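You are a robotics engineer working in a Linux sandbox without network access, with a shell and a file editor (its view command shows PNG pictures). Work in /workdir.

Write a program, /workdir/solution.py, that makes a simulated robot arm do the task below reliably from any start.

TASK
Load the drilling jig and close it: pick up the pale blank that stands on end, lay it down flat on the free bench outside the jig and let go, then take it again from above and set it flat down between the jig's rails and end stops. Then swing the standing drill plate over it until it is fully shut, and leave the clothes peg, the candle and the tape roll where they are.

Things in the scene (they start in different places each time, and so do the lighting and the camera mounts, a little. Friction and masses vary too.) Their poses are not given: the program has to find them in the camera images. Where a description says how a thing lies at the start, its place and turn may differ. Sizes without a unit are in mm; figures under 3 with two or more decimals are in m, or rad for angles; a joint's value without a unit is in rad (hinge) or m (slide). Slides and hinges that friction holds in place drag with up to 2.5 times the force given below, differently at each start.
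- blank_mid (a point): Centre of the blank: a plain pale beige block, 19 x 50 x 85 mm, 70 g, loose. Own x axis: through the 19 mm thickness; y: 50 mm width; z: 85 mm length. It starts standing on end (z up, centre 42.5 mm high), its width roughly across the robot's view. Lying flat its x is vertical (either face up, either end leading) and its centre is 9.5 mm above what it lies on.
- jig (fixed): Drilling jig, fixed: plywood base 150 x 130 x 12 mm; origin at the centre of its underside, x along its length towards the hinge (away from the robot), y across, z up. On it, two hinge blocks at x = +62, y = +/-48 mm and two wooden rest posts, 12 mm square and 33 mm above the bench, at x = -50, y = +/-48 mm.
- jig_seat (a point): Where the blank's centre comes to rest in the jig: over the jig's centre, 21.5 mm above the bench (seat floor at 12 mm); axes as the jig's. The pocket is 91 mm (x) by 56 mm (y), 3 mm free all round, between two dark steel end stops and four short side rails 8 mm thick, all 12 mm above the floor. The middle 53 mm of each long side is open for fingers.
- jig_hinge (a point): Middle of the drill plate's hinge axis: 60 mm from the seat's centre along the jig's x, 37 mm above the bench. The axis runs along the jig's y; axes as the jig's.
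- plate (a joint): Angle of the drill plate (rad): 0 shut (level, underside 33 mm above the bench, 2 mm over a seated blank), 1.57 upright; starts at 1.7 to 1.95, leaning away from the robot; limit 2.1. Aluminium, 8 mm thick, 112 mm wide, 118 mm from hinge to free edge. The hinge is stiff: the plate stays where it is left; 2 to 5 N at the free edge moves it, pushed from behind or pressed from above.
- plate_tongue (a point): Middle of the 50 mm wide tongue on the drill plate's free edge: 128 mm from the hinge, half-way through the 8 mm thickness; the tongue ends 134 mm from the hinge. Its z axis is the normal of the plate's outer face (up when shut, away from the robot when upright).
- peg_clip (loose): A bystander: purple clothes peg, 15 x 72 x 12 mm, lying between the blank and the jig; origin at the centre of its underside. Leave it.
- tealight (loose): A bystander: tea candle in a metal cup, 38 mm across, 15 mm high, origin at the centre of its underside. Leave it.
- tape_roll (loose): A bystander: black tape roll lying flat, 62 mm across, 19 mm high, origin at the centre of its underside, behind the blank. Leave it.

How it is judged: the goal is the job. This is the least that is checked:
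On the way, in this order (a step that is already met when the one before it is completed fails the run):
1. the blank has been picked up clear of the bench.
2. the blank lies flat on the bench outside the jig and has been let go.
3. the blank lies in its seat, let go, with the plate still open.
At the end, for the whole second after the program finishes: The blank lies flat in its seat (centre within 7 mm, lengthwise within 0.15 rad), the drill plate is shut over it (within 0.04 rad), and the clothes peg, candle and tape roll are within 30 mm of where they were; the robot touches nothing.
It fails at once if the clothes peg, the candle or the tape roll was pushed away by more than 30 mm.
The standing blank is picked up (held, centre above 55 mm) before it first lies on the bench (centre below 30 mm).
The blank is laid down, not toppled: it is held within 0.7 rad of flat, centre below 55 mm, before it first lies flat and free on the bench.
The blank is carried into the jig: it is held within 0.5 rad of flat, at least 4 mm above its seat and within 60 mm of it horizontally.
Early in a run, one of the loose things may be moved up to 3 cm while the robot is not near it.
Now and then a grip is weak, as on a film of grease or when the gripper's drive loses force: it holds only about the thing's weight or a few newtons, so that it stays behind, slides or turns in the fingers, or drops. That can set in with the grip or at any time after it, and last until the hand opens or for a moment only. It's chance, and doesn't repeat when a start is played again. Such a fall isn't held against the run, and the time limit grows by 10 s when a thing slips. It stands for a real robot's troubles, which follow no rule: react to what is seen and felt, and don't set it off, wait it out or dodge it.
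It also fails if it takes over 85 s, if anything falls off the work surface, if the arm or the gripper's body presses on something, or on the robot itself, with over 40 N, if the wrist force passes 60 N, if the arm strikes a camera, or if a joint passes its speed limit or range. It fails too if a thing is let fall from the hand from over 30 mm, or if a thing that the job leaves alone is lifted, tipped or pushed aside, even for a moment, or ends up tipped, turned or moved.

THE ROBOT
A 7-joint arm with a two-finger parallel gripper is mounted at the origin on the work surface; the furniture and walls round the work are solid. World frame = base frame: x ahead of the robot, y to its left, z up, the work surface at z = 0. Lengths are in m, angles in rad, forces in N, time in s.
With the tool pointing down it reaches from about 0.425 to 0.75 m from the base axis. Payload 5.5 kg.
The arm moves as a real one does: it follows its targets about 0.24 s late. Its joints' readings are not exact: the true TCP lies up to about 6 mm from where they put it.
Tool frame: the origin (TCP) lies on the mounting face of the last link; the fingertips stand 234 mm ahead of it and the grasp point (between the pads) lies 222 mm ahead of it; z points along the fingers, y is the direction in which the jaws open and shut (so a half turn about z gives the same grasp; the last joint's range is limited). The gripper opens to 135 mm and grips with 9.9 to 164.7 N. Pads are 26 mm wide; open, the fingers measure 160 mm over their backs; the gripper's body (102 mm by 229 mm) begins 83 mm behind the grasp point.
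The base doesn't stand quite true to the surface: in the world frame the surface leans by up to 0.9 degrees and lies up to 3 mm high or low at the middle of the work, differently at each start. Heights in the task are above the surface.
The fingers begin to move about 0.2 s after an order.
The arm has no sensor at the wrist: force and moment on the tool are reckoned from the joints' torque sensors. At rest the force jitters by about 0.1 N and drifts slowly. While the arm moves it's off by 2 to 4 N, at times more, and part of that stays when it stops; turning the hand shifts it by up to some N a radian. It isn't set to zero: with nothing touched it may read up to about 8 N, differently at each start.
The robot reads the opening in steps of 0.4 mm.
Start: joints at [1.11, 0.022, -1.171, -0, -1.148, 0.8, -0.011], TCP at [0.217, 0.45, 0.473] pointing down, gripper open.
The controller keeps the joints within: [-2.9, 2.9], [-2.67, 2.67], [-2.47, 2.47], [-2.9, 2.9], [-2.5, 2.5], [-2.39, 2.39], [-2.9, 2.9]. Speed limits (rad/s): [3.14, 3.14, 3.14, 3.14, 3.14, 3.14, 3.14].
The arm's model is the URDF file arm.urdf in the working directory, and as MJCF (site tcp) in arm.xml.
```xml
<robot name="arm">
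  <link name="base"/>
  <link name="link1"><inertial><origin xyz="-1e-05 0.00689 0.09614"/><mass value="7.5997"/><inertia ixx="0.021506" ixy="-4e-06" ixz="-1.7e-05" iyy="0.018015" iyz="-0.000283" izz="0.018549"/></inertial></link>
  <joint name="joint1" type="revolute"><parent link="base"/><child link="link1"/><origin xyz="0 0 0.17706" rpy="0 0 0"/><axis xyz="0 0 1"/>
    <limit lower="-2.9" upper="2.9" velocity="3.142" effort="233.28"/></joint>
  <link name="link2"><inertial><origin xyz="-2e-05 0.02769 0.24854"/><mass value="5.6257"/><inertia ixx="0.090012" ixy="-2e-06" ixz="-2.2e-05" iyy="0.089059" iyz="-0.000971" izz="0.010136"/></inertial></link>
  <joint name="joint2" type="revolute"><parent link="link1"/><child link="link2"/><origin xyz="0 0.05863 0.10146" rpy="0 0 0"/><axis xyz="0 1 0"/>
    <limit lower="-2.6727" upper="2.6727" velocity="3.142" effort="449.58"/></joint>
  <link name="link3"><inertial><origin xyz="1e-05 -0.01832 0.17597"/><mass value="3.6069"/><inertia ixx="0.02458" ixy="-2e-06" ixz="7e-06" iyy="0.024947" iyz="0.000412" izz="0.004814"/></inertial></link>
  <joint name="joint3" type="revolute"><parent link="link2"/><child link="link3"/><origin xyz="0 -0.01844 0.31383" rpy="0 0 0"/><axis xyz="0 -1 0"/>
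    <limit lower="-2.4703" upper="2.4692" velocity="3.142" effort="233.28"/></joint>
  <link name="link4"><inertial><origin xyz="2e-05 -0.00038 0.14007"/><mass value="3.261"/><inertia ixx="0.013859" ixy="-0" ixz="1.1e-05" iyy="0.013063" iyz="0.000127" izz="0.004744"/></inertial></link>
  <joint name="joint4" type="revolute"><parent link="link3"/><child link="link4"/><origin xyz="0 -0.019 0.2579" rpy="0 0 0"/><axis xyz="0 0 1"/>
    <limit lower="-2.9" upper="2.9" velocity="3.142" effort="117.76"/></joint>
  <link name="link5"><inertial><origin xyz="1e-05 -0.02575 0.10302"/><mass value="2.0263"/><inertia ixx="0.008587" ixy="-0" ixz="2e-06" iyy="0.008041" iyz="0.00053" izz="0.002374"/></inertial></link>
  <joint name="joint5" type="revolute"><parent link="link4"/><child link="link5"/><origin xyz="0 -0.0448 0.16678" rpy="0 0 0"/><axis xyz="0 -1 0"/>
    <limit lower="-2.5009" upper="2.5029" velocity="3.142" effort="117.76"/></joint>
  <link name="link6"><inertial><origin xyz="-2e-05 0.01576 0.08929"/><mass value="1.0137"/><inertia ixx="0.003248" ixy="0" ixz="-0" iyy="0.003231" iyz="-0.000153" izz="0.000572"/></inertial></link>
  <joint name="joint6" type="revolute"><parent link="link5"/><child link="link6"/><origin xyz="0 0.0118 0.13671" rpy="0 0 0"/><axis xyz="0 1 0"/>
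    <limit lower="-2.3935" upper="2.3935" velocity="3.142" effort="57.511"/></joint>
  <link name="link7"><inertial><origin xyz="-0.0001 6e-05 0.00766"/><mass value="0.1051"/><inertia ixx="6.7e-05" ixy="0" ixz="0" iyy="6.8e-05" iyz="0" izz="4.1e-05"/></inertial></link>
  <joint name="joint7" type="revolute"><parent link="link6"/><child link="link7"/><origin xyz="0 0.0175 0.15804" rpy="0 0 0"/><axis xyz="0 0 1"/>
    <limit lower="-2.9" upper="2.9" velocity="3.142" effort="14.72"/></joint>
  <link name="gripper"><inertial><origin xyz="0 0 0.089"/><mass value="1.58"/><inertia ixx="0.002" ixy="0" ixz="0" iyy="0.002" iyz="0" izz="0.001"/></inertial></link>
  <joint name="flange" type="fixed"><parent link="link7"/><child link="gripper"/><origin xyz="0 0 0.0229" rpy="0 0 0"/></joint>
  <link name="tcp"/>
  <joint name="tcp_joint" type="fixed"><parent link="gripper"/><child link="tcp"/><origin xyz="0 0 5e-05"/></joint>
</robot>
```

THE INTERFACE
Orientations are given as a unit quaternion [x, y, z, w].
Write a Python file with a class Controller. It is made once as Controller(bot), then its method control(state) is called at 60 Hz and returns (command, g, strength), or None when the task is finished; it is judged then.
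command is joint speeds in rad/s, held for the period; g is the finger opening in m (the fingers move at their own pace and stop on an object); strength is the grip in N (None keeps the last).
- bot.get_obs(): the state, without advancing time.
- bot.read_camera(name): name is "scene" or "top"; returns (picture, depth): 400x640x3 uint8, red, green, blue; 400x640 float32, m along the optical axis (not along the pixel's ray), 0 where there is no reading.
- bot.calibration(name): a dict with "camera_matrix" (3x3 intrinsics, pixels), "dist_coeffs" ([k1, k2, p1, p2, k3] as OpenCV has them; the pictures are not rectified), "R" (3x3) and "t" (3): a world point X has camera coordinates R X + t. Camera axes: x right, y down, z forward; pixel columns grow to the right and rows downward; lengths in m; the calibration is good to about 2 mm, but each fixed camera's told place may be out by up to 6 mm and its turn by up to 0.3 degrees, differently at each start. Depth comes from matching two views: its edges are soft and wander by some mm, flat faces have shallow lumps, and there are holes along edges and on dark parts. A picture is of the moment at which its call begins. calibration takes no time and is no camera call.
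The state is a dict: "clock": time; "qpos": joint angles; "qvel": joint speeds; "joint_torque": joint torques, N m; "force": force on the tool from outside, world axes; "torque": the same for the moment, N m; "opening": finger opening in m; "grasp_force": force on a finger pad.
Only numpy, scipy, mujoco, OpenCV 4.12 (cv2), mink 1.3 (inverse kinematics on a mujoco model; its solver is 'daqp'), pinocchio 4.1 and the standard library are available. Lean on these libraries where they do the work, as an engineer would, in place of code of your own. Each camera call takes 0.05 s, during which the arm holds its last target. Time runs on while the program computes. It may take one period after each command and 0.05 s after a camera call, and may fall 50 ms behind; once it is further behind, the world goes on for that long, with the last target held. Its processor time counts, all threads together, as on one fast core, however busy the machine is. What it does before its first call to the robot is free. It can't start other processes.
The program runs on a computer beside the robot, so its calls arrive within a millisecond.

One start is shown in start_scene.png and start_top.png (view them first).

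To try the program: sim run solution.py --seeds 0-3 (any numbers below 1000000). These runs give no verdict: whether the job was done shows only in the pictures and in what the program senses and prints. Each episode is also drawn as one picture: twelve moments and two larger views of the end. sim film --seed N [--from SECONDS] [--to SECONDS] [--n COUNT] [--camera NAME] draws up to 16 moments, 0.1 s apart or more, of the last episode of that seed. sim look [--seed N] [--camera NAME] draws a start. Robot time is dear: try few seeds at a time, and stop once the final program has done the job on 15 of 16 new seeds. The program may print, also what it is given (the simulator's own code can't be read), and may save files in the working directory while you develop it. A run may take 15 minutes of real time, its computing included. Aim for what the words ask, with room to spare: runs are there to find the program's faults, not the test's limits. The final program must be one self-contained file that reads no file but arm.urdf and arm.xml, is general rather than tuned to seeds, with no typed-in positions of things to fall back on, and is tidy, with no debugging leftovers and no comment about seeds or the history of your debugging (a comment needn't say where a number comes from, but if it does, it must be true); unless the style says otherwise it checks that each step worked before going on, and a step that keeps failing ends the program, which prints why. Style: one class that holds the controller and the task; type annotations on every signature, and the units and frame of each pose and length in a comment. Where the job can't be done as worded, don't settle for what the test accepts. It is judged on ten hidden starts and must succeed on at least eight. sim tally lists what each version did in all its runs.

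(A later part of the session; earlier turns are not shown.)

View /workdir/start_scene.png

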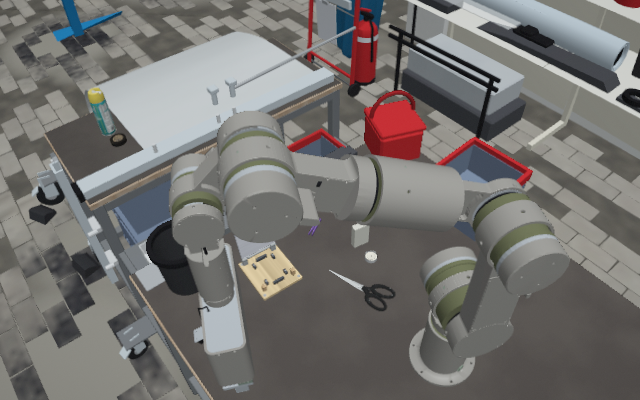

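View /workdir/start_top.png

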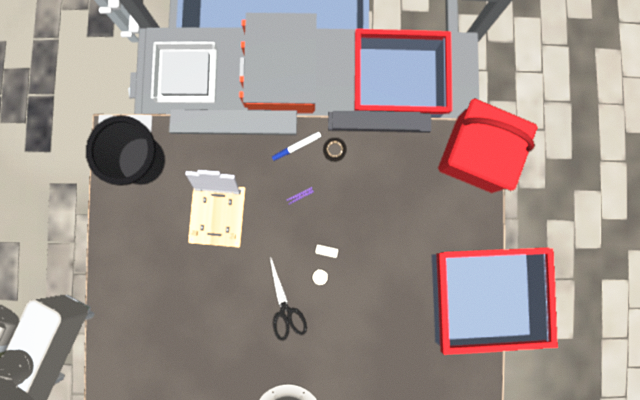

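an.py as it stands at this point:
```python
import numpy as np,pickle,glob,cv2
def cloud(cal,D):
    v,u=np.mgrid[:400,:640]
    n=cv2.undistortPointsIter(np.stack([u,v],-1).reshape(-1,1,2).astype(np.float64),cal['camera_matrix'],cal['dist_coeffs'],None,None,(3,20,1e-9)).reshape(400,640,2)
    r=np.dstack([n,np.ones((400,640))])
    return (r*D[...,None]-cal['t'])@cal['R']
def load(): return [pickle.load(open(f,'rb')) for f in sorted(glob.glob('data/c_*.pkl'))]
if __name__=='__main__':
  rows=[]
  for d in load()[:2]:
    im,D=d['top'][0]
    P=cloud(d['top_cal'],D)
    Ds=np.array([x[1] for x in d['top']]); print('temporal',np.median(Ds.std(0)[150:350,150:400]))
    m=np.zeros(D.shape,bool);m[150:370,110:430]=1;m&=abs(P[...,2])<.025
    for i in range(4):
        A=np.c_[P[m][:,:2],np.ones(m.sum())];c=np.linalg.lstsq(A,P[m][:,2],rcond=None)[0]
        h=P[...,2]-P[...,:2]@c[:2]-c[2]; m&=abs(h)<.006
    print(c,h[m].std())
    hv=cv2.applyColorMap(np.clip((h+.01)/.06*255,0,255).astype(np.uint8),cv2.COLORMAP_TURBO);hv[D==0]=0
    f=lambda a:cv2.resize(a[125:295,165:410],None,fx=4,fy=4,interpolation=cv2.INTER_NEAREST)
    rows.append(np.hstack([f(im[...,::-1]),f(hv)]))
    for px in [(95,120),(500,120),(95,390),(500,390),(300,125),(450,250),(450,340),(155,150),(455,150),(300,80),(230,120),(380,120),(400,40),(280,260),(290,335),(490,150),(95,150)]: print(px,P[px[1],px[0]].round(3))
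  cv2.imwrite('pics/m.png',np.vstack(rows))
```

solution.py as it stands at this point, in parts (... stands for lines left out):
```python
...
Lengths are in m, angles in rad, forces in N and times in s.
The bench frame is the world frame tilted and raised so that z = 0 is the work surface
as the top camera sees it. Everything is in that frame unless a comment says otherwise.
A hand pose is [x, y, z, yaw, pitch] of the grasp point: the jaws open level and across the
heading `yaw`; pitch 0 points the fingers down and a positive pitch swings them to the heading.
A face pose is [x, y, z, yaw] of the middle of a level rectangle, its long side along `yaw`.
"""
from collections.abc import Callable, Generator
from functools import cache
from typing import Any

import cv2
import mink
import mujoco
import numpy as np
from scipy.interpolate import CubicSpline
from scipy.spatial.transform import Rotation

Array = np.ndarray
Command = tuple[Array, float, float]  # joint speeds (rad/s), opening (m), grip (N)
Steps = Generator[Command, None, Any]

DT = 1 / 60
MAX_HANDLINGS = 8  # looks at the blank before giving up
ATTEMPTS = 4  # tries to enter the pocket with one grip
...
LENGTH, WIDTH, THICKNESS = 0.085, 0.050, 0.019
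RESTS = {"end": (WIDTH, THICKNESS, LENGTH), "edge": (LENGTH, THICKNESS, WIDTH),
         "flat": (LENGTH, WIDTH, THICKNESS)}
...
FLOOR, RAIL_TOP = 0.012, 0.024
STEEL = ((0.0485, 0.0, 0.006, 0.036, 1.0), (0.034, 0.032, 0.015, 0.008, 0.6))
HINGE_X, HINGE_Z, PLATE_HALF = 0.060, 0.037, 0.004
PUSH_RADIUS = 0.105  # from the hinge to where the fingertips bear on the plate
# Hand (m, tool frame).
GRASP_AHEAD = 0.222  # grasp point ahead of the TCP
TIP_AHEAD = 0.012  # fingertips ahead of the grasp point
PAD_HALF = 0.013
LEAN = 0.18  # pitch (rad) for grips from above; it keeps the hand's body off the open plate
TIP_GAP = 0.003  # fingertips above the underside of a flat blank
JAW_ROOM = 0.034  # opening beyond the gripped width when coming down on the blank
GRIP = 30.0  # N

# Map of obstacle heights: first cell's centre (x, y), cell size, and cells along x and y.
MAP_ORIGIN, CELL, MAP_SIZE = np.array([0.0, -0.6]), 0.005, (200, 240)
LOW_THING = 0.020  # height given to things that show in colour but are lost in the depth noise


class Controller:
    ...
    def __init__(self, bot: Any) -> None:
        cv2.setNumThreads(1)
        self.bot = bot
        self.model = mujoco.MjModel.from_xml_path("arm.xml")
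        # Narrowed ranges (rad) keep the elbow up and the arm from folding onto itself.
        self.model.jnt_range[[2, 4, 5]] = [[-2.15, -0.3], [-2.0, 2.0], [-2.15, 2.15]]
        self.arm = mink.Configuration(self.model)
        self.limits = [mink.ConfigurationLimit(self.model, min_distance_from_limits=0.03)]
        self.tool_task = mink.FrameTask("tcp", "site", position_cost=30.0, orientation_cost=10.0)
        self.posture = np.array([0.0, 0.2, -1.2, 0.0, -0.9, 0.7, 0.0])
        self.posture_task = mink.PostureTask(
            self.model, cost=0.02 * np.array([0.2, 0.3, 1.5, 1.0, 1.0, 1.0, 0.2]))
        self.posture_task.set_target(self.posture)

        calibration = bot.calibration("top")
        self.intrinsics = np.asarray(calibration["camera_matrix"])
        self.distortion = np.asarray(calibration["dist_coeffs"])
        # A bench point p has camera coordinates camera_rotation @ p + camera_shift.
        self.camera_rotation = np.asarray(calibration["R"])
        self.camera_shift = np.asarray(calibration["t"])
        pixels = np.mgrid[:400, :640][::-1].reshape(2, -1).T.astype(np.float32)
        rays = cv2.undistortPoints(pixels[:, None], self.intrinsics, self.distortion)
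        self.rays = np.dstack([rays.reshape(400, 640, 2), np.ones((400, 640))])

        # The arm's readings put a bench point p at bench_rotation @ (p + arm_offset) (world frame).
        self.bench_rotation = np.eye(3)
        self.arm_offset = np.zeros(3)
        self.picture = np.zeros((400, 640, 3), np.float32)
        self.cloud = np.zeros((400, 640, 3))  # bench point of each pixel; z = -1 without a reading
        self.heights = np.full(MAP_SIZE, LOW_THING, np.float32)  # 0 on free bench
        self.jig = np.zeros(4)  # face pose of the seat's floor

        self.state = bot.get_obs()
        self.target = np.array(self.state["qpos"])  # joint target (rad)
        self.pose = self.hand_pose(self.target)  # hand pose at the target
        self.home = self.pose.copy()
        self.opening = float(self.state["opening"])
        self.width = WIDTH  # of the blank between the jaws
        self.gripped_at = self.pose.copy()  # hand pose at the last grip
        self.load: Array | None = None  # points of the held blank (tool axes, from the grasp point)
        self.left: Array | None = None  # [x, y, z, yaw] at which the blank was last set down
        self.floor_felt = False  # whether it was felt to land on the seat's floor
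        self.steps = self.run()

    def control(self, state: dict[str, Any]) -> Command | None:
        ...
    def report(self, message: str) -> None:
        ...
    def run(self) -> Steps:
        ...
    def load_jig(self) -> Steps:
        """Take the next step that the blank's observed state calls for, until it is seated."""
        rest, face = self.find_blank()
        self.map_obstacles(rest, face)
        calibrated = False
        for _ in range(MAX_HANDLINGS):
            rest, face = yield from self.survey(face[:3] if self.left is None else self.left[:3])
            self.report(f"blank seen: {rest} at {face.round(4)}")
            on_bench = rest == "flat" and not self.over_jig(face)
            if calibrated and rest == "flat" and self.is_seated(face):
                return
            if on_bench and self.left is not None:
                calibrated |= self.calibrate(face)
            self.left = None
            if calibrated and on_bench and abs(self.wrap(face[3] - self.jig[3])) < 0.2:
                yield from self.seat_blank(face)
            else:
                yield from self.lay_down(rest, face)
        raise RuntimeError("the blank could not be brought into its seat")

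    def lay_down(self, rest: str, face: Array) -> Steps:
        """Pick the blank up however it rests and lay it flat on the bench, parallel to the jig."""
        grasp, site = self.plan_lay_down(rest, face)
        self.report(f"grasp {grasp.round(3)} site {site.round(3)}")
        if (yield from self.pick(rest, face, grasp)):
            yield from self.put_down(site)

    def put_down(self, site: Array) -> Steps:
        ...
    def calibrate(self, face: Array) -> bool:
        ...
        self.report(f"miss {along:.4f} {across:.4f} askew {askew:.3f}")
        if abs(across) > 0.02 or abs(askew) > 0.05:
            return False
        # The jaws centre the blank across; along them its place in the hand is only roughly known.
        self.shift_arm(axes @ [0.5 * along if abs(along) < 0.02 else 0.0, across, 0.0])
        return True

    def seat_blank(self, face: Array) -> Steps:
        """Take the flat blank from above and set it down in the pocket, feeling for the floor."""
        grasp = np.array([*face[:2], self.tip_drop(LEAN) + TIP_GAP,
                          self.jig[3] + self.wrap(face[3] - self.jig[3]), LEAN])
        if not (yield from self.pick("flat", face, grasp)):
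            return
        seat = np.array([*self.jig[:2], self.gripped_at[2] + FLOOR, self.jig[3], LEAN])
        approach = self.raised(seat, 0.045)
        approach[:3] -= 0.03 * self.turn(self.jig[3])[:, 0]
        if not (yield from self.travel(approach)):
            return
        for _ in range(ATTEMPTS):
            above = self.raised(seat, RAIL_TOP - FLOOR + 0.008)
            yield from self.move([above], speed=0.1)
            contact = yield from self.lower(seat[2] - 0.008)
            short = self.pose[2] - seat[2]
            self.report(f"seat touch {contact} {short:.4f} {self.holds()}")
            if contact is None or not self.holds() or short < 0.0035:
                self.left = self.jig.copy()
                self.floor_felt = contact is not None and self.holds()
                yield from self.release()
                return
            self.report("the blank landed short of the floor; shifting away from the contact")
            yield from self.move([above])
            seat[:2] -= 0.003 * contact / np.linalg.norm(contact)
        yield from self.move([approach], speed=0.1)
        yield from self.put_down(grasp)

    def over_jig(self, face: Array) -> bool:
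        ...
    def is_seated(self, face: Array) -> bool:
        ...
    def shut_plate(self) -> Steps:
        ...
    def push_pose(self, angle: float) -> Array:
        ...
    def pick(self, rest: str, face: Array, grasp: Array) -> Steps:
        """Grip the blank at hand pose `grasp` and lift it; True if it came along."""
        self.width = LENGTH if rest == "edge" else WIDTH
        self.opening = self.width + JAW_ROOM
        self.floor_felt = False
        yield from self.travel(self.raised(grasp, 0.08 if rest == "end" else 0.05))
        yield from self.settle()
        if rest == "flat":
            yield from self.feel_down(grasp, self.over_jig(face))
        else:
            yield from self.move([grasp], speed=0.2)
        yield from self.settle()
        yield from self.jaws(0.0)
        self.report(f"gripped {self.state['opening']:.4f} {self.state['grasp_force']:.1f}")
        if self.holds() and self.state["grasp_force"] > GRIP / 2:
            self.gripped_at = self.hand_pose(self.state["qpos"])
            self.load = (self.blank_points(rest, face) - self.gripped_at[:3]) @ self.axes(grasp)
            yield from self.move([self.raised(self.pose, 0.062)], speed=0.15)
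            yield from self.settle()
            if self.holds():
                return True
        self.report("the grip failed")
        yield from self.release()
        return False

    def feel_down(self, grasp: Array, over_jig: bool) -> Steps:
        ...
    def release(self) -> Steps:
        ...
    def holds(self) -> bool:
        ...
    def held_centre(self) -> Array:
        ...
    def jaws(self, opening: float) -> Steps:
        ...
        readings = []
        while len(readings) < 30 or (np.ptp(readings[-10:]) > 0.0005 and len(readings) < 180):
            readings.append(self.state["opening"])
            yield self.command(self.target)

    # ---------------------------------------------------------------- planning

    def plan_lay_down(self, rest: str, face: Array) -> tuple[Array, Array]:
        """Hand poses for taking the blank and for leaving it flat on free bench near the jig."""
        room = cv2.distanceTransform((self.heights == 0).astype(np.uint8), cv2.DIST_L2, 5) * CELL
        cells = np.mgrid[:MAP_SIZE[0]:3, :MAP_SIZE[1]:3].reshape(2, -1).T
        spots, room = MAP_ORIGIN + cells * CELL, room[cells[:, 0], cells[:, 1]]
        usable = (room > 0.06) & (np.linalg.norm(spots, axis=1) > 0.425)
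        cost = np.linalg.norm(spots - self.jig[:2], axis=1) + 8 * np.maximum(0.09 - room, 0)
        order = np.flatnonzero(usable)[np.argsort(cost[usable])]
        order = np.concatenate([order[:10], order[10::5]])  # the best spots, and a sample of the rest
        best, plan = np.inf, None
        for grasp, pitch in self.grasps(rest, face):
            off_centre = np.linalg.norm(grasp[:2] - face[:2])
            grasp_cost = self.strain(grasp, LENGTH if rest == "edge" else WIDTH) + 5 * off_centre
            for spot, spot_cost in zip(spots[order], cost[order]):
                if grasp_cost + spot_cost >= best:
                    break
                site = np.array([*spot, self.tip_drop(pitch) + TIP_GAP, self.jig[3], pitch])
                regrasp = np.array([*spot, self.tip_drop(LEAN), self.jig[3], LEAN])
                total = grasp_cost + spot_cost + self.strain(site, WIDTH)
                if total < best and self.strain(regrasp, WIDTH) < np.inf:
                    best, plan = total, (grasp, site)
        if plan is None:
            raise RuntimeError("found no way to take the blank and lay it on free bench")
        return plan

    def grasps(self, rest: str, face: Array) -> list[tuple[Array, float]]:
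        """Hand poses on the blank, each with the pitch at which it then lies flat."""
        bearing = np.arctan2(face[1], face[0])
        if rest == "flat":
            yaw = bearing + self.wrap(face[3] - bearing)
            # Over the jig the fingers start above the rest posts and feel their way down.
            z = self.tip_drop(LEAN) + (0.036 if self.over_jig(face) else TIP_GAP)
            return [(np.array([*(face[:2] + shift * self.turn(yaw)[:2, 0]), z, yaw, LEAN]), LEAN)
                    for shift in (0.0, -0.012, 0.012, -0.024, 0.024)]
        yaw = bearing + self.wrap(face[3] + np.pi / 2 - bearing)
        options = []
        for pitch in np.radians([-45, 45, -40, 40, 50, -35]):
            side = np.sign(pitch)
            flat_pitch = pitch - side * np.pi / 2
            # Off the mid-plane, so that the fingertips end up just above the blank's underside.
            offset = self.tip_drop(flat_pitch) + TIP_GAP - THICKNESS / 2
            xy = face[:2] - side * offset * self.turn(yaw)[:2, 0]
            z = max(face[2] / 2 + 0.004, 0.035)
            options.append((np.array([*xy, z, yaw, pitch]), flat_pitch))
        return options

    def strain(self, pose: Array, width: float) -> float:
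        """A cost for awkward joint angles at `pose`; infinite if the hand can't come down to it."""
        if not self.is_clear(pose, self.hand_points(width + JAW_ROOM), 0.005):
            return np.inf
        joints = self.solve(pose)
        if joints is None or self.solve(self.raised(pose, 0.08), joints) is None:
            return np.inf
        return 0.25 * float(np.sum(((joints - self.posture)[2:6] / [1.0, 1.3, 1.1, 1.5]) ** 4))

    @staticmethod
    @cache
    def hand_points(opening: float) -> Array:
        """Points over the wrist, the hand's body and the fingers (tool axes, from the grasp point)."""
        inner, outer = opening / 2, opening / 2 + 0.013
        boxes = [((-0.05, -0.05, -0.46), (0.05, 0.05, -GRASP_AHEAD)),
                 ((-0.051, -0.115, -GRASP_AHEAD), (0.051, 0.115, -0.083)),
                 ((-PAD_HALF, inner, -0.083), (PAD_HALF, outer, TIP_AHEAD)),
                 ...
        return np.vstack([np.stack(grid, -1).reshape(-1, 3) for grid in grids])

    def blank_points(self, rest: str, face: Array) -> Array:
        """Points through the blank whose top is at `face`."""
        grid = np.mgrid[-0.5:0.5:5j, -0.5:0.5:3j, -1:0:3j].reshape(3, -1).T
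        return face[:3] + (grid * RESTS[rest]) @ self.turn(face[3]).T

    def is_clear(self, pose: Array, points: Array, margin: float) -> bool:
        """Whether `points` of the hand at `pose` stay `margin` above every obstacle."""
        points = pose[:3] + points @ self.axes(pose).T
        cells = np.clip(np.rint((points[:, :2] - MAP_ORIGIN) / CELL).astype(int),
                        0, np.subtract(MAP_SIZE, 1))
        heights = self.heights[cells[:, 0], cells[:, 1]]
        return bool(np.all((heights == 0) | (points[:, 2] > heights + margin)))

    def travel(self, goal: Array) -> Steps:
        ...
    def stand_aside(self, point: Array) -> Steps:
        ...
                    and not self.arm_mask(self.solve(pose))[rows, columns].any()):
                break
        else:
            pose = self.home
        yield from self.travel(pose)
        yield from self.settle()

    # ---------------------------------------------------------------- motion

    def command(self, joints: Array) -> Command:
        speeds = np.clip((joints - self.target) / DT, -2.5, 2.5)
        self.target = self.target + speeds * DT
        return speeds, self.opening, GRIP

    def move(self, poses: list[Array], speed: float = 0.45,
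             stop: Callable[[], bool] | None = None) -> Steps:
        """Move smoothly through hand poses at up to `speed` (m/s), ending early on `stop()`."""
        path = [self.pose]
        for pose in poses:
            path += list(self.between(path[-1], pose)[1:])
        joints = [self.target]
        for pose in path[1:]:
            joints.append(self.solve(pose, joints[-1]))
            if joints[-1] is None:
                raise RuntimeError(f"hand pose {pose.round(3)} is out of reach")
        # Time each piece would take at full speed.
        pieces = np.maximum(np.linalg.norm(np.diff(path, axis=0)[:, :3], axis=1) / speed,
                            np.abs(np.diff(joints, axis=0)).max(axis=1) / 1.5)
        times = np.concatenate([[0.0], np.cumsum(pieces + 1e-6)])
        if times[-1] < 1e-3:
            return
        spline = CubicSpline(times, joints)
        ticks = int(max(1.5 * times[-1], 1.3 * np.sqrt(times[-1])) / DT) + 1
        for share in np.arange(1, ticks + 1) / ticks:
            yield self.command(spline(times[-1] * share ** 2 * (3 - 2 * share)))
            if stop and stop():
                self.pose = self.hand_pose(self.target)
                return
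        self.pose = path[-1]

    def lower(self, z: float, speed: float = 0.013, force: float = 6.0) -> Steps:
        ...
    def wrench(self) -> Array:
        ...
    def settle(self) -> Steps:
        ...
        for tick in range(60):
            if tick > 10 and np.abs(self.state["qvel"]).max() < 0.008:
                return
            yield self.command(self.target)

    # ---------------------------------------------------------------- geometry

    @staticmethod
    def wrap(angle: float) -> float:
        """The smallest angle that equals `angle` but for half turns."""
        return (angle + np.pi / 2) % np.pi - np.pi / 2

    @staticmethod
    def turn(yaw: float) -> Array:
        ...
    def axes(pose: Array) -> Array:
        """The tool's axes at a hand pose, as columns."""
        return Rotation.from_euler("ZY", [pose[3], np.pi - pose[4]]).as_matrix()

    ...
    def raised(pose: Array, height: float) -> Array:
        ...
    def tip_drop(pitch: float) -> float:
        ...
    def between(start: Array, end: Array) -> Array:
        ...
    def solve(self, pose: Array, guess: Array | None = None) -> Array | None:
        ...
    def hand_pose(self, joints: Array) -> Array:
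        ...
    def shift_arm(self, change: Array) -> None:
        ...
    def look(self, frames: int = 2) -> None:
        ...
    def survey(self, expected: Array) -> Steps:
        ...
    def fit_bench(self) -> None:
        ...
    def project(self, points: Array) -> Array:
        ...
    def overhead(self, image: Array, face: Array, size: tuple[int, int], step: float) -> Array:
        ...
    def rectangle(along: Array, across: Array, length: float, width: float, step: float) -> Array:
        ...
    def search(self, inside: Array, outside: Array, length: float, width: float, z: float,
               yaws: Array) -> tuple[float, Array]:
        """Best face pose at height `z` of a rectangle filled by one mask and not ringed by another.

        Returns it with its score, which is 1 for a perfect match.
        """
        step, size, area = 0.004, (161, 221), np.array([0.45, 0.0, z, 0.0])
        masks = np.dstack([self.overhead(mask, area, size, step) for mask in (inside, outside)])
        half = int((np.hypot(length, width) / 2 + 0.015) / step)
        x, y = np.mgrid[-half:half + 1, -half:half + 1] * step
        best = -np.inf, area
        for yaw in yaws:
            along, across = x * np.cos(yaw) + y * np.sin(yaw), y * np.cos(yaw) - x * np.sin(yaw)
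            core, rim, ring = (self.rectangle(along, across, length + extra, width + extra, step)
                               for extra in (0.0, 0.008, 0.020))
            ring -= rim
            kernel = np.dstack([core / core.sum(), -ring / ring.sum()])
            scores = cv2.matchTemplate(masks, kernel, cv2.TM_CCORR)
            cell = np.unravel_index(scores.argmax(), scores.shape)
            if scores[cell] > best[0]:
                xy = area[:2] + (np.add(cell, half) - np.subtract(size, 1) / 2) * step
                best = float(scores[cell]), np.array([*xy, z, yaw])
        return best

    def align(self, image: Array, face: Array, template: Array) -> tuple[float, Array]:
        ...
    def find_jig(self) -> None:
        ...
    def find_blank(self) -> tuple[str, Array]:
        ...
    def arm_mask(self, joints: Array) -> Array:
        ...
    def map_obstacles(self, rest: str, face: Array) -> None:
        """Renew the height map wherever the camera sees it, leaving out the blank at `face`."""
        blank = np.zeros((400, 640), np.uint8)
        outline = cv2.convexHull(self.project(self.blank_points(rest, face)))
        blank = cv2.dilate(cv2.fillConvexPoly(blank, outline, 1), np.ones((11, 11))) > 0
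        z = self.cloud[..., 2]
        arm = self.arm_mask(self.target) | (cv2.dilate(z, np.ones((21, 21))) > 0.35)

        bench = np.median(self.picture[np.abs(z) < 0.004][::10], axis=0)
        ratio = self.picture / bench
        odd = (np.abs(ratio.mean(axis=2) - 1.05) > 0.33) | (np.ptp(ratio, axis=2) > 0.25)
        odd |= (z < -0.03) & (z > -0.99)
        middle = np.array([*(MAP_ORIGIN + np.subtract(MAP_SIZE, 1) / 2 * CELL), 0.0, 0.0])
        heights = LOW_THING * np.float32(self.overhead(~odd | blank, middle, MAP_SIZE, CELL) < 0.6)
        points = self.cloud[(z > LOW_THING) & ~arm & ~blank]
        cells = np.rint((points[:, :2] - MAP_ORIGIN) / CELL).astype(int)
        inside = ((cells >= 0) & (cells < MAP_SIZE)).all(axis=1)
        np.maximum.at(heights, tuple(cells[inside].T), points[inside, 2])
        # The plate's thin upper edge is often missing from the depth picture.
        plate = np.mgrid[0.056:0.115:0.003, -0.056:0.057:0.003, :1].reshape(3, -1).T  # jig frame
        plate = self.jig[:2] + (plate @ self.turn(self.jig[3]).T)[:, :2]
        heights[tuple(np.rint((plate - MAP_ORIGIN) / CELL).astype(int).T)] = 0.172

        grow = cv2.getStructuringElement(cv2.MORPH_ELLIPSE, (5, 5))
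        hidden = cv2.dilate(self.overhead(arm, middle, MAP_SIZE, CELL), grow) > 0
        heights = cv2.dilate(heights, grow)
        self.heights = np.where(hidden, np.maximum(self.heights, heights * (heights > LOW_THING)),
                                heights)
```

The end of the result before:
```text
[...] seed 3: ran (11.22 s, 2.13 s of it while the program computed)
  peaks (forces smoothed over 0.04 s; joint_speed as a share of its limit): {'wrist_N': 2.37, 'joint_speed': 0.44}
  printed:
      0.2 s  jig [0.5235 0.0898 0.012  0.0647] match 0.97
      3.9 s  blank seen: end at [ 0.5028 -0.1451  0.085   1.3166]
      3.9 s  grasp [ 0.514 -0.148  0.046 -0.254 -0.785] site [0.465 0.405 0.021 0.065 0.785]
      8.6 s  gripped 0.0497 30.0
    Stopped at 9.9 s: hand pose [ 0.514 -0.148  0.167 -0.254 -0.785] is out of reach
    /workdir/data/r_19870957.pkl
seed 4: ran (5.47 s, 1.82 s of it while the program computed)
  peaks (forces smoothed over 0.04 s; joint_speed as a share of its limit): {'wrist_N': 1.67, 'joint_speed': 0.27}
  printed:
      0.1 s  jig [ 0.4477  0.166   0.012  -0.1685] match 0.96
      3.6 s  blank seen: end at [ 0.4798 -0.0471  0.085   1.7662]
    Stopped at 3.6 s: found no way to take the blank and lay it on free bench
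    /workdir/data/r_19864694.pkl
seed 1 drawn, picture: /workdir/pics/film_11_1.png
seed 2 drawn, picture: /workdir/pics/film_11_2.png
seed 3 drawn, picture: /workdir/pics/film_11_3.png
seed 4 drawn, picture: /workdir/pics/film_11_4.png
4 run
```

```bash
cd /workdir; cat > cap2.py <<'E'
import numpy as np,pickle,time,cv2
class Controller:
    def __init__(s,bot):
        s.bot=bot;s.d={'obs':bot.get_obs(),'top':[bot.read_camera('top') for _ in range(3)],'top_cal':bot.calibration('top')}
        pickle.dump(s.d,open('/workdir/data/s_%d.pkl'%(time.time()*1e6),'wb'));s.prev=s.d['top'][0][0];s.k=0
    def control(s,st):
        s.k+=1
        if s.k%12==0:
            im=s.bot.read_camera('top')[0];m=cv2.absdiff(im,s.prev).max(2)[120:330,130:430]>45;s.prev=im
            if m.sum()>15: print('moved',round(st['clock'],2),m.sum(),np.argwhere(m).mean(0).round())
        return (np.zeros(7),.135,None) if st['clock']<T else None
T=TT
E
sed 's/TT/9/' cap2.py > c2.py; sim run c2.py --seeds 2-9 | grep -E "ran|moved"; sed 's/TT/0/' cap2.py > c2.py; sim run c2.py --seeds 10-31 | tail -1
```

```text
seed 2: ran (10.3 s)
seed 3: ran (10.3 s)
seed 4: ran (10.31 s, 0.06 s of it while the program computed)
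seed 5: ran (10.3 s, 0.08 s of it while the program computed)
seed 6: ran (10.3 s)
seed 7: ran (10.3 s)
seed 8: ran (10.3 s, 0.07 s of it while the program computed)
seed 9: ran (10.3 s, 0.07 s of it while the program computed)
22 run
```

```bash
cd /workdir; cat solution.py > c3.py; cat >> c3.py <<'E'
_B=Controller
class Controller(_B):
    def report(s,m): pass
    def run(s):
        s.look(1); s.fit_bench(); prev=s.picture.copy()
        for a in np.arange(1.1,0.29,-0.05):
            yield from s.move([np.array([.5*np.cos(a),.5*np.sin(a),.245,a,0])])
            s.look(1); m=(np.abs(s.picture-prev).max(2)>45)&~s.arm_mask(s.state['qpos']); m[:125]=0;m[300:]=0;m[:,:290]=0;m[:,440:]=0; prev=s.picture.copy()
            if m.sum()>10: print('moved t',round(s.state['clock'],2),m.sum(),np.argwhere(m).mean(0).round(),s.hand_pose(s.state['qpos']).round(3))
E
sim run c3.py --seeds 2-5 | grep -E "ran|moved"
```

```text
seed 2: ran (7.57 s)
    moved t 1.82 275 [208. 371.] [0.298 0.402 0.246 0.934 0.001]
seed 3: ran (7.57 s)
    moved t 2.18 429 [219. 357.] [0.318 0.387 0.246 0.882 0.001]
seed 4: ran (7.65 s, 0.05 s of it while the program computed)
    moved t 3.37 362 [232. 318.] [0.371 0.335 0.245 0.734 0.   ]
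seed 5: ran (7.57 s)
    moved t 4.38 452 [259. 342.] [0.417 0.276 0.246 0.584 0.   ]
```

```bash
cd /workdir; python3 - <<'E'
s=open('solution.py').read()
def rep(a,b):
    global s
    assert s.count(a)==1,a
    s=s.replace(a,b)
def block(a,b,new):
    global s
    i=s.index(a);j=s.index(b,i);s=s[:i]+new+s[j:]
block("    def plan_lay_down(","    def grasps(",'''    def plan_lay_down(self, rest: str, face: Array) -> tuple[Array, Array]:
        """Hand poses for taking the blank and for leaving it flat on free bench.

        Roomy sites near the jig and parallel to it are preferred, and so are low carries.
        """
        room = cv2.distanceTransform((self.heights == 0).astype(np.uint8), cv2.DIST_L2, 5) * CELL
        cells = np.argwhere(room[::5, ::5] > 0.055) * 5
        cells = cells[np.linalg.norm(MAP_ORIGIN + cells * CELL, axis=1) > 0.425]
        turns = np.repeat([0.0, -0.3, 0.3, -0.6, 0.6], len(cells))
        cells = np.tile(cells, (5, 1))
        spots = MAP_ORIGIN + cells * CELL
        spot_costs = (np.linalg.norm(spots - self.jig[:2], axis=1) + 0.3 * np.abs(turns)
                      + 8 * np.maximum(0.09 - room[cells[:, 0], cells[:, 1]], 0))
        options = []
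        for grasp, pitch in self.grasps(rest, face):
            if self.can_reach(grasp, self.jaw_span(rest)):
                sites = np.column_stack(np.broadcast_arrays(
                    *spots.T, self.tip_drop(pitch) + TIP_GAP, self.jig[3] + turns, pitch))
                costs = (spot_costs + self.strain(sites) + self.strain(grasp)
                         + 5 * np.linalg.norm(grasp[:2] - face[:2]))
                options += [(cost, grasp, site) for cost, site in zip(costs, sites) if cost < np.inf]

        hand = self.hand_points(WIDTH)
        best, plan, tried = np.inf, None, 0
        for cost, grasp, site in sorted(options, key=lambda option: option[0]):
            if cost >= best or (plan is not None and tried > 60):
                break
            if self.headroom(site, self.hand_points(WIDTH + JAW_ROOM)) > site[2] - 0.008:
                continue
            tried += 1
            regrasp = self.from_above(site[:2], site[3])
            carries = np.vstack([
                self.route(self.raised(grasp, LIFT), self.raised(site, 0.05), hand),
                self.route(self.raised(regrasp, LIFT), self.seat_approach(), hand)])
            cost += 3 * max(carries[:, 2].max() - 0.12, 0)
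            if (cost < best and self.strain(carries).max() < np.inf
                    and self.can_reach(site, WIDTH) and self.can_reach(regrasp, WIDTH)):
                best, plan = cost, (grasp, site)
        if plan is None:
            raise RuntimeError("found no way to take the blank and lay it on free bench")
        return plan

''')
block("            # Over the jig the fingers start","        yaw = bearing + self.wrap(face[3] + np.pi",'''            # Over the jig the fingers start above the rest posts and feel their way down.
            height = 0.033 if self.over_jig(face) else 0.0
            centres = [face[:2] + shift * self.turn(yaw)[:2, 0]
                       for shift in (0.0, -0.012, 0.012, -0.024, 0.024)]
            return [(self.raised(self.from_above(xy, yaw), height), LEAN) for xy in centres]
''')
block("    def strain(","    @staticmethod\n    @cache",'''    def from_above(self, xy: Array, yaw: float) -> Array:
        """Hand pose for gripping a blank that lies flat on the bench at `xy`."""
        return np.array([*xy, self.tip_drop(LEAN) + TIP_GAP, yaw, LEAN])

    def seat_approach(self) -> Array:
        """Hand pose above the seat and a little short of it, well clear of the open plate."""
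        xy = self.jig[:2] - 0.03 * self.turn(self.jig[3])[:2, 0]
        return self.raised(self.from_above(xy, self.jig[3]), 0.06)

    @staticmethod
    def jaw_span(rest: str) -> float:
        """The blank's size between the jaws when it is taken from the given rest."""
        return LENGTH if rest == "edge" else WIDTH

    def strain(self, poses: Array) -> Array:
        """A cost for each hand pose that grows as the arm folds or stretches; infinite beyond."""
        wrist = poses[..., :3] - WRIST_BEHIND * self.axes(poses)[..., 2]
        stretch = (np.linalg.norm(wrist - [0.0, 0.0, SHOULDER_Z], axis=-1) - 0.555) / 0.275
        return np.where(np.abs(stretch) < 1, 0.3 * stretch ** 6, np.inf)

    def can_reach(self, pose: Array, span: float) -> bool:
        """Whether the hand, open for a blank of `span`, can come straight down to `pose`."""
        ends = np.array([pose, self.raised(pose, HOVER)])
        return (self.strain(ends).max() < np.inf
                and self.headroom(pose, self.hand_points(span + JAW_ROOM)) < pose[2] - 0.005
                and all(self.solve(end) is not None for end in ends))

''')
block("    def is_clear(","    # ---------------------------------------------------------------- motion",'''    def headroom(self, poses: Array, points: Array, floor: float = -np.inf) -> Array:
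        """For each hand pose, the z at which `points` (tool axes) would first touch an obstacle.

        Free bench counts as being at height `floor`.
        """
        offsets = points @ np.swapaxes(self.axes(poses), -1, -2)
        cells = np.rint((poses[..., None, :2] + offsets[..., :2] - MAP_ORIGIN) / CELL).astype(int)
        cells = np.clip(cells, 0, np.subtract(MAP_SIZE, 1))
        heights = self.heights[cells[..., 0], cells[..., 1]]
        return (np.where(heights > 0, heights, floor) - offsets[..., 2]).max(axis=-1)

    def route(self, start: Array, goal: Array, points: Array) -> Array:
        """Hand poses from above `start` to above `goal`, rising over whatever is in the way."""
        path = self.between(start, goal)
        needed = maximum_filter1d(self.headroom(path, points, LOW_THING) + 0.018, 7, mode="nearest")
        path[:, 2] = gaussian_filter1d(np.maximum(path[:, 2], needed), 1.2, mode="nearest")
        path[[0, -1], 2] = np.maximum(path[[0, -1], 2], [start[2], goal[2]])
        return path

    def travel(self, goal: Array) -> Steps:
        """Go to hand pose `goal` by a clear route; False if a carried blank is lost on the way."""
        carrying = self.load is not None
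        points = self.hand_points(self.width if carrying else self.opening)
        if carrying:
            points = np.vstack([points, self.load])
        path = self.route(self.pose, goal, points)
        legs = [path[:1], path[1:], [goal]]
        if self.strain(path).max() == np.inf:
            # Too far to reach at that height: change to an upright hand closer to the base.
            via = (self.pose + goal) / 2
            via = np.array([*(0.42 * via[:2] / np.linalg.norm(via[:2])), 0.15, via[3], 0.0])
            first, second = self.route(self.pose, via, points), self.route(via, goal, points)
            legs = [first[:1], first[1:], second, [goal]]
        for leg in legs:
            yield from self.move(leg, speed=0.3 if carrying else 0.45,
                                 stop=lambda: carrying and not self.holds())
            if carrying and not self.holds():
                self.report("the blank slipped out of the hand")
                yield from self.release()
                return False
        return True

    def stand_aside(self, point: Array) -> Steps:
        """Bring the hand close beside `point`, leaning away so that the top camera sees it."""
        patch = point + np.mgrid[-1:2, -1:2, :1].reshape(3, -1).T * 0.06
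        columns, rows = np.clip(self.project(patch), 0, [639, 399]).T
        bearing = np.arctan2(point[1], point[0])
        options = []
        for gap, yaw in product((0.12, 0.16, 0.22), bearing + np.array([-1.3, -0.9, 0, 0.9, 1.3])):
            pose = np.array([*(point[:2] - gap * self.turn(yaw)[:2, 0]), 0.0, yaw, 0.6])
            pose[2] = max(self.headroom(pose, self.hand_points(self.opening)) + 0.03, 0.14)
            joints = self.solve(pose) if self.strain(pose) < 0.2 else None
            if joints is not None:
                options.append((15 * gap + np.abs(joints - self.target).max(), pose, joints))
        options.sort(key=lambda option: option[0])
        clear = (pose for _, pose, joints in options
                 if not self.arm_mask(joints)[rows, columns].any())
        yield from self.travel(next(clear, self.home))
        yield from self.settle()

''')
rep('return Rotation.from_euler("ZY", [pose[3], np.pi - pose[4]]).as_matrix()','''angles = np.stack([pose[..., 3], np.pi - pose[..., 4]], axis=-1)
        return Rotation.from_euler("ZY", angles).as_matrix()''')
rep("The tool's axes at a hand pose, as columns.","The tool's axes, as columns, at a hand pose or at each of several.")
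rep("from functools import cache\n","from functools import cache\nfrom itertools import product\n")
rep("from scipy.spatial","from scipy.ndimage import gaussian_filter1d, maximum_filter1d\nfrom scipy.spatial")
rep("import Callable, Generator","import Callable, Generator, Iterable")
rep("def move(self, poses: list[Array]","def move(self, poses: Iterable[Array]")
rep("GRIP = 30.0  # N\n","""HOVER = 0.075  # height above a grip from which the hand comes straight down
LIFT = 0.062  # straight lift after a grip
GRIP = 30.0  # N

# Arm (m).
SHOULDER_Z = 0.2785  # height of joint 2
WRIST_BEHIND = 0.403  # joint 6 behind the grasp point
""")
rep("[[-2.15, -0.3], [-2.0, 2.0], [-2.15, 2.15]]","[[-2.3, -0.25], [-2.1, 2.1], [-2.25, 2.25]]")
rep("[0.2, 0.3, 1.5, 1.0, 1.0, 1.0, 0.2]","[0.2, 0.3, 1.8, 1.0, 1.0, 1.0, 0.2]")
rep('''            if calibrated and on_bench and abs(self.wrap(face[3] - self.jig[3])) < 0.2:
                yield from self.seat_blank(face)
''','''            askew = self.wrap(face[3] - self.jig[3])
            grasp = self.from_above(face[:2], self.jig[3] + askew)
            if calibrated and on_bench and abs(askew) < 0.7 and self.can_reach(grasp, WIDTH):
                yield from self.seat_blank(face, grasp)
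''')
rep("def seat_blank(self, face: Array)","def seat_blank(self, face: Array, grasp: Array)")
rep('''        grasp = np.array([*face[:2], self.tip_drop(LEAN) + TIP_GAP,
                          self.jig[3] + self.wrap(face[3] - self.jig[3]), LEAN])
''','')
rep('''        approach = self.raised(seat, 0.045)
        approach[:3] -= 0.03 * self.turn(self.jig[3])[:, 0]
        if not (yield from self.travel(approach)):''','''        if not (yield from self.travel(self.seat_approach())):''')
rep("self.move([approach], speed=0.1)","self.move([self.seat_approach()], speed=0.1)")
rep('self.width = LENGTH if rest == "edge" else WIDTH','self.width = self.jaw_span(rest)')
rep('self.raised(grasp, 0.08 if rest == "end" else 0.05)','self.raised(grasp, HOVER)')
rep("self.raised(self.pose, 0.062)","self.raised(self.pose, LIFT)")
rep("(161, 221)","(171, 261)")
rep("        odd |= (z < -0.03) & (z > -0.99)\n","""        beyond = cv2.medianBlur(np.uint8((z < -0.05) & (z > -0.99)), 5)
        odd |= cv2.dilate(beyond, np.ones((41, 41))) > 0  # keep well back from the bench's edges
""")
rep(" and lay it flat on the bench, parallel to the jig."," and lay it flat on free bench.")
open('solution.py','w').write(s)
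E
cat > off2.py <<'E'
import solution as S,numpy as np,cv2,time,glob,pickle,sys
from multiprocessing import Pool
class C(S.Controller):
    first=True
    def report(s,m):
        if m.startswith('grasp'): s.msg.append(m)
    def look(s,frames=2):
        if s.first: super().look(frames)
    def map_obstacles(s,r,f):
        if s.first: super().map_obstacles(r,f); s.first=False; s.b=(r,f)
    def survey(s,e):
        yield from s.stand_aside(e); s.msg.append('v%.2f'%np.linalg.norm(s.pose[:3]-e))
        if s.left is not None: return 'flat',np.array([*s.left[:2],.019,s.left[3]])
        return s.b
    def lower(s,z,speed=.013,force=6):
        if speed>.02: yield from s.move([np.r_[s.pose[:2],z,s.pose[3:]]],speed); return None
        yield from s.move([np.r_[s.pose[:2],z+(.016 if z<.008 and s.load is not None else .014 if z<.008 else .008),s.pose[3:]]],speed); return np.ones(2)
    def overhead(s,im,face,size,step):
        return np.full(size,.041) if size==(18,18) else super().overhead(im,face,size,step)
def go(f):
    d=pickle.load(open(f,'rb'))
    class B:
        i=0
        def calibration(s,n):return d[n+'_cal']
        def get_obs(s):return d['obs']
        def read_camera(s,n):s.i+=1;return d[n][s.i%3]
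    c=C(B());c.msg=[];st=dict(d['obs']);st['qvel']=np.zeros(7);n=0;t=time.process_time();Q=[];zc=0;A=[];dm=9
    while True:
        r=c.control(st)
        if r is None:break
        n+=1;Q.append(c.target);st.update(clock=n/60,qpos=c.target,opening=max(r[1],.05),grasp_force=30)
        if n%6==0:
            p=c.hand_pose(c.target);dm=min(dm,np.linalg.norm(c.arm.data.xpos[6]-c.arm.data.xpos[2]))
            if c.load is not None: zc=max(zc,p[2])
    Q=np.array(Q);v=abs(np.diff(Q,axis=0)).max()*60;a=abs(np.diff(Q,2,axis=0)).max()*3600
    return f"{f[-9:-4]} T{n/60:.0f} cpu{time.process_time()-t:.1f} v{v:.1f} a{a:.0f} zc{zc:.2f} d{dm:.2f} q3 {Q[:,2].min():.2f} q5 {Q[:,4].min():.2f} q7 {abs(Q[:,6]).max():.1f} jig{c.jig.round(2)[[0,1,3]]} "+' '.join(c.msg)
if __name__=='__main__':
    with Pool(4) as p:
        for r in p.imap(go,sorted(glob.glob('data/s_*.pkl')+glob.glob('data/c_*.pkl'))):print(r)
E
OMP_NUM_THREADS=1 OPENBLAS_NUM_THREADS=1 python3 off2.py
```

```text
Stopped at 2.5 s: found no way to take the blank and lay it on free bench
Stopped at 2.9 s: found no way to take the blank and lay it on free bench
Stopped at 3.1 s: found no way to take the blank and lay it on free bench
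Stopped at 3.0 s: found no way to take the blank and lay it on free bench
71844 T40 cpu2.3 v1.5 a22 zc0.22 d0.40 q3 -2.12 q5 -1.32 q7 2.2 jig[0.52 0.09 0.06] v0.14 grasp [ 0.493 -0.14   0.046 -0.258 -0.611] site [ 0.475  0.275  0.021 -0.236  0.96 ] v0.18 v0.18
72330 T41 cpu2.2 v1.5 a10 zc0.11 d0.37 q3 -2.30 q5 -1.64 q7 2.3 jig[0.57 0.21 0.23] v0.13 grasp [ 0.504 -0.211  0.046 -0.501 -0.611] site [0.45  0.375 0.021 0.227 0.96 ] v0.18 v0.18
72950 T39 cpu2.2 v1.5 a10 zc0.11 d0.38 q3 -2.15 q5 -1.43 q7 2.3 jig[ 0.53  0.22 -0.16] v0.13 grasp [ 0.523 -0.187  0.046 -0.586 -0.611] site [ 0.35   0.3    0.021 -0.159  0.96 ] v0.18 v0.18
73727 T41 cpu2.2 v1.5 a5 zc0.11 d0.30 q3 -2.21 q5 -1.47 q7 2.0 jig[ 0.55  0.17 -0.2 ] v0.14 grasp [ 0.497 -0.068  0.046  0.452  0.698] site [ 0.325  0.275  0.021 -0.196 -0.873] v0.18 v0.18
57919 T40 cpu2.2 v1.5 a22 zc0.22 d0.40 q3 -2.12 q5 -1.32 q7 2.2 jig[0.52 0.09 0.06] v0.14 grasp [ 0.493 -0.14   0.046 -0.258 -0.611] site [ 0.475  0.275  0.021 -0.236  0.96 ] v0.18 v0.18
79707 T39 cpu2.1 v1.5 a10 zc0.11 d0.38 q3 -2.15 q5 -1.43 q7 2.3 jig[ 0.53  0.22 -0.16] v0.13 grasp [ 0.523 -0.187  0.046 -0.586 -0.611] site [ 0.35   0.3    0.021 -0.159  0.96 ] v0.18 v0.18
89427 T39 cpu2.1 v1.6 a18 zc0.22 d0.37 q3 -2.10 q5 -1.46 q7 2.3 jig[ 0.4   0.24 -0.07] v0.13 grasp [ 0.43  -0.11   0.046 -0.086 -0.698] site [ 0.25   0.35   0.021 -0.075  0.873] v0.18 v0.18
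42324 T3 cpu1.8 v1.5 a4 zc0.00 d0.54 q3 -1.51 q5 -1.24 q7 2.0 jig[ 0.45  0.17 -0.17] v0.18
13333 T42 cpu2.1 v1.5 a9 zc0.11 d0.29 q3 -2.27 q5 -1.47 q7 2.0 jig[ 0.5  0.2 -0.1] v0.13 grasp [ 0.509 -0.154  0.046  0.321  0.785] site [ 0.325  0.275  0.021 -0.095 -0.785] v0.18 v0.18
49958 T3 cpu1.8 v1.2 a9 zc0.00 d0.51 q3 -1.66 q5 -1.24 q7 1.7 jig[ 0.48  0.14 -0.03] v0.13
24558 T40 cpu2.1 v1.6 a6 zc0.11 d0.39 q3 -2.07 q5 -1.44 q7 2.2 jig[0.47 0.23 0.15] v0.13 grasp [ 0.469 -0.236  0.046 -0.444 -0.698] site [ 0.3    0.325  0.021 -0.146  0.873] v0.18 v0.18
99864 T39 cpu2.1 v1.5 a7 zc0.11 d0.33 q3 -2.14 q5 -1.44 q7 1.9 jig[0.51 0.2  0.15] v0.13 grasp [ 0.577 -0.139  0.046 -0.155  0.698] site [ 0.3    0.325  0.021  0.147 -0.873] v0.18 v0.18
68941 T39 cpu2.2 v1.5 a20 zc0.23 d0.36 q3 -2.17 q5 -1.46 q7 2.4 jig[ 0.42  0.28 -0.12] v0.13 grasp [ 0.517 -0.079  0.046  0.236 -0.611] site [ 0.275  0.325  0.021 -0.123  0.96 ] v0.18 v0.18
24934 T40 cpu2.2 v1.5 a16 zc0.24 d0.41 q3 -1.99 q5 -1.44 q7 2.3 jig[ 0.37  0.25 -0.19] v0.13 grasp [ 0.472 -0.165  0.046  0.534 -0.698] site [ 0.225  0.375  0.021 -0.188  0.873] v0.18 v0.18
70874 T39 cpu2.2 v1.5 a5 zc0.12 d0.40 q3 -2.09 q5 -1.39 q7 2.0 jig[ 0.48  0.17 -0.13] v0.13 grasp [ 0.43  -0.225  0.046 -0.281 -0.785] site [ 0.35   0.325  0.021 -0.133  0.785] v0.18 v0.18
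10598 T39 cpu2.2 v1.5 a5 zc0.11 d0.40 q3 -2.10 q5 -1.42 q7 2.0 jig[ 0.57  0.21 -0.08] v0.13 grasp [ 0.442 -0.149  0.046  0.475 -0.698] site [ 0.425  0.35   0.021 -0.084  0.873] v0.18 v0.18
70135 T3 cpu1.8 v1.5 a4 zc0.00 d0.43 q3 -1.87 q5 -1.43 q7 1.9 jig[0.43 0.22 0.19] v0.13
40329 T39 cpu2.2 v1.5 a6 zc0.12 d0.42 q3 -2.10 q5 -1.33 q7 2.1 jig[ 0.54  0.16 -0.05] v0.13 grasp [ 0.429 -0.099  0.046 -0.471 -0.698] site [ 0.45   0.35   0.021 -0.049  0.873] v0.18 v0.18
97043 T42 cpu2.2 v1.5 a9 zc0.21 d0.31 q3 -2.24 q5 -1.34 q7 2.0 jig[ 0.44  0.26 -0.18] v0.13 grasp [ 0.521 -0.199  0.046 -0.152  0.698] site [ 0.475  0.     0.021 -0.178 -0.873] v0.19 v0.18
79162 T42 cpu2.3 v1.5 a21 zc0.23 d0.39 q3 -2.16 q5 -1.34 q7 2.2 jig[ 0.52  0.06 -0.03] v0.13 grasp [ 0.466 -0.273  0.046 -0.251 -0.611] site [ 0.475  0.225  0.021 -0.331  0.96 ] v0.18 v0.18
13296 T39 cpu2.3 v1.5 a5 zc0.11 d0.41 q3 -2.03 q5 -1.42 q7 2.2 jig[ 0.52  0.2  -0.16] v0.13 grasp [ 0.425 -0.206  0.046 -0.275 -0.698] site [ 0.375  0.35   0.021 -0.165  0.873] v0.18 v0.18
66729 T38 cpu2.2 v1.5 a6 zc0.12 d0.37 q3 -2.15 q5 -1.42 q7 2.3 jig[ 0.53  0.22 -0.17] v0.14 grasp [ 0.52  -0.05   0.046 -0.222 -0.611] site [ 0.35   0.3    0.021 -0.171  0.96 ] v0.18 v0.18
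77445 T39 cpu2.1 v1.5 a5 zc0.11 d0.40 q3 -2.20 q5 -1.46 q7 2.0 jig[0.51 0.19 0.04] v0.13 grasp [ 0.417 -0.147  0.046 -0.208 -0.698] site [0.45  0.35  0.021 0.036 0.873] v0.18 v0.18
34776 T41 cpu2.2 v1.5 a9 zc0.11 d0.32 q3 -2.25 q5 -1.46 q7 1.9 jig[ 0.51  0.18 -0.16] v0.13 grasp [ 0.558 -0.213  0.046 -0.087  0.785] site [ 0.325  0.275  0.021 -0.161 -0.785] v0.18 v0.18
96314 T40 cpu2.4 v1.5 a6 zc0.13 d0.43 q3 -2.07 q5 -1.27 q7 2.2 jig[0.56 0.13 0.09] v0.14 grasp [ 0.526 -0.08   0.046 -0.352 -0.611] site [ 0.475  0.3    0.021 -0.208  0.96 ] v0.18 v0.18
25095 T43 cpu2.2 v1.5 a12 zc0.11 d0.40 q3 -1.98 q5 -1.47 q7 1.9 jig[ 0.56  0.15 -0.16] v0.13 grasp [ 0.593 -0.291  0.046  0.05   0.785] site [ 0.375  0.2    0.021 -0.156 -0.785] v0.18 v0.18
16920 T41 cpu2.2 v1.5 a13 zc0.16 d0.30 q3 -2.27 q5 -1.45 q7 1.9 jig[0.51 0.1  0.03] v0.18 grasp [ 0.539 -0.089  0.046 -0.199  0.698] site [ 0.3    0.325  0.021  0.031 -0.873] v0.18 v0.18
83012 T40 cpu2.3 v1.5 a20 zc0.24 d0.39 q3 -2.22 q5 -1.38 q7 2.1 jig[ 0.47  0.1  -0.03] v0.17 grasp [ 0.5   -0.125  0.046 -0.732 -0.611] site [ 0.45   0.325  0.021 -0.031  0.96 ] v0.18 v0.18
97356 T40 cpu2.2 v1.5 a5 zc0.12 d0.39 q3 -2.18 q5 -1.46 q7 2.2 jig[0.52 0.07 0.12] v0.13 grasp [ 0.422 -0.128  0.046 -0.306 -0.611] site [ 0.475  0.275  0.021 -0.182  0.96 ] v0.18 v0.18
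01146 T41 cpu2.3 v1.5 a15 zc0.24 d0.38 q3 -2.14 q5 -1.40 q7 2.1 jig[ 0.46  0.15 -0.05] v0.13 grasp [ 0.443 -0.154  0.046  0.143 -0.698] site [ 0.375  0.35   0.021 -0.051  0.873] v0.18 v0.18
80940 T42 cpu2.2 v1.5 a10 zc0.21 d0.30 q3 -2.27 q5 -1.47 q7 2.0 jig[ 0.43  0.2  -0.18] v0.13 grasp [ 0.525 -0.149  0.046 -0.292  0.698] site [ 0.425 -0.125  0.021 -0.182 -0.873] v0.18 v0.18
93709 T40 cpu2.2 v1.5 a14 zc0.18 d0.34 q3 -2.19 q5 -1.33 q7 2.1 jig[ 0.48  0.21 -0.07] v0.13 grasp [ 0.552 -0.174  0.046 -0.319  0.698] site [ 0.275  0.325  0.021 -0.074 -0.873] v0.18 v0.18
68228 T40 cpu2.2 v1.5 a6 zc0.11 d0.34 q3 -2.24 q5 -1.46 q7 1.9 jig[0.57 0.17 0.07] v0.13 grasp [ 0.608 -0.112  0.046 -0.25   0.785] site [ 0.35   0.25   0.021  0.068 -0.785] v0.18 v0.18
12317 T3 cpu2.0 v1.3 a4 zc0.00 d0.49 q3 -1.72 q5 -1.27 q7 1.8 jig[0.57 0.19 0.01] v0.17
```

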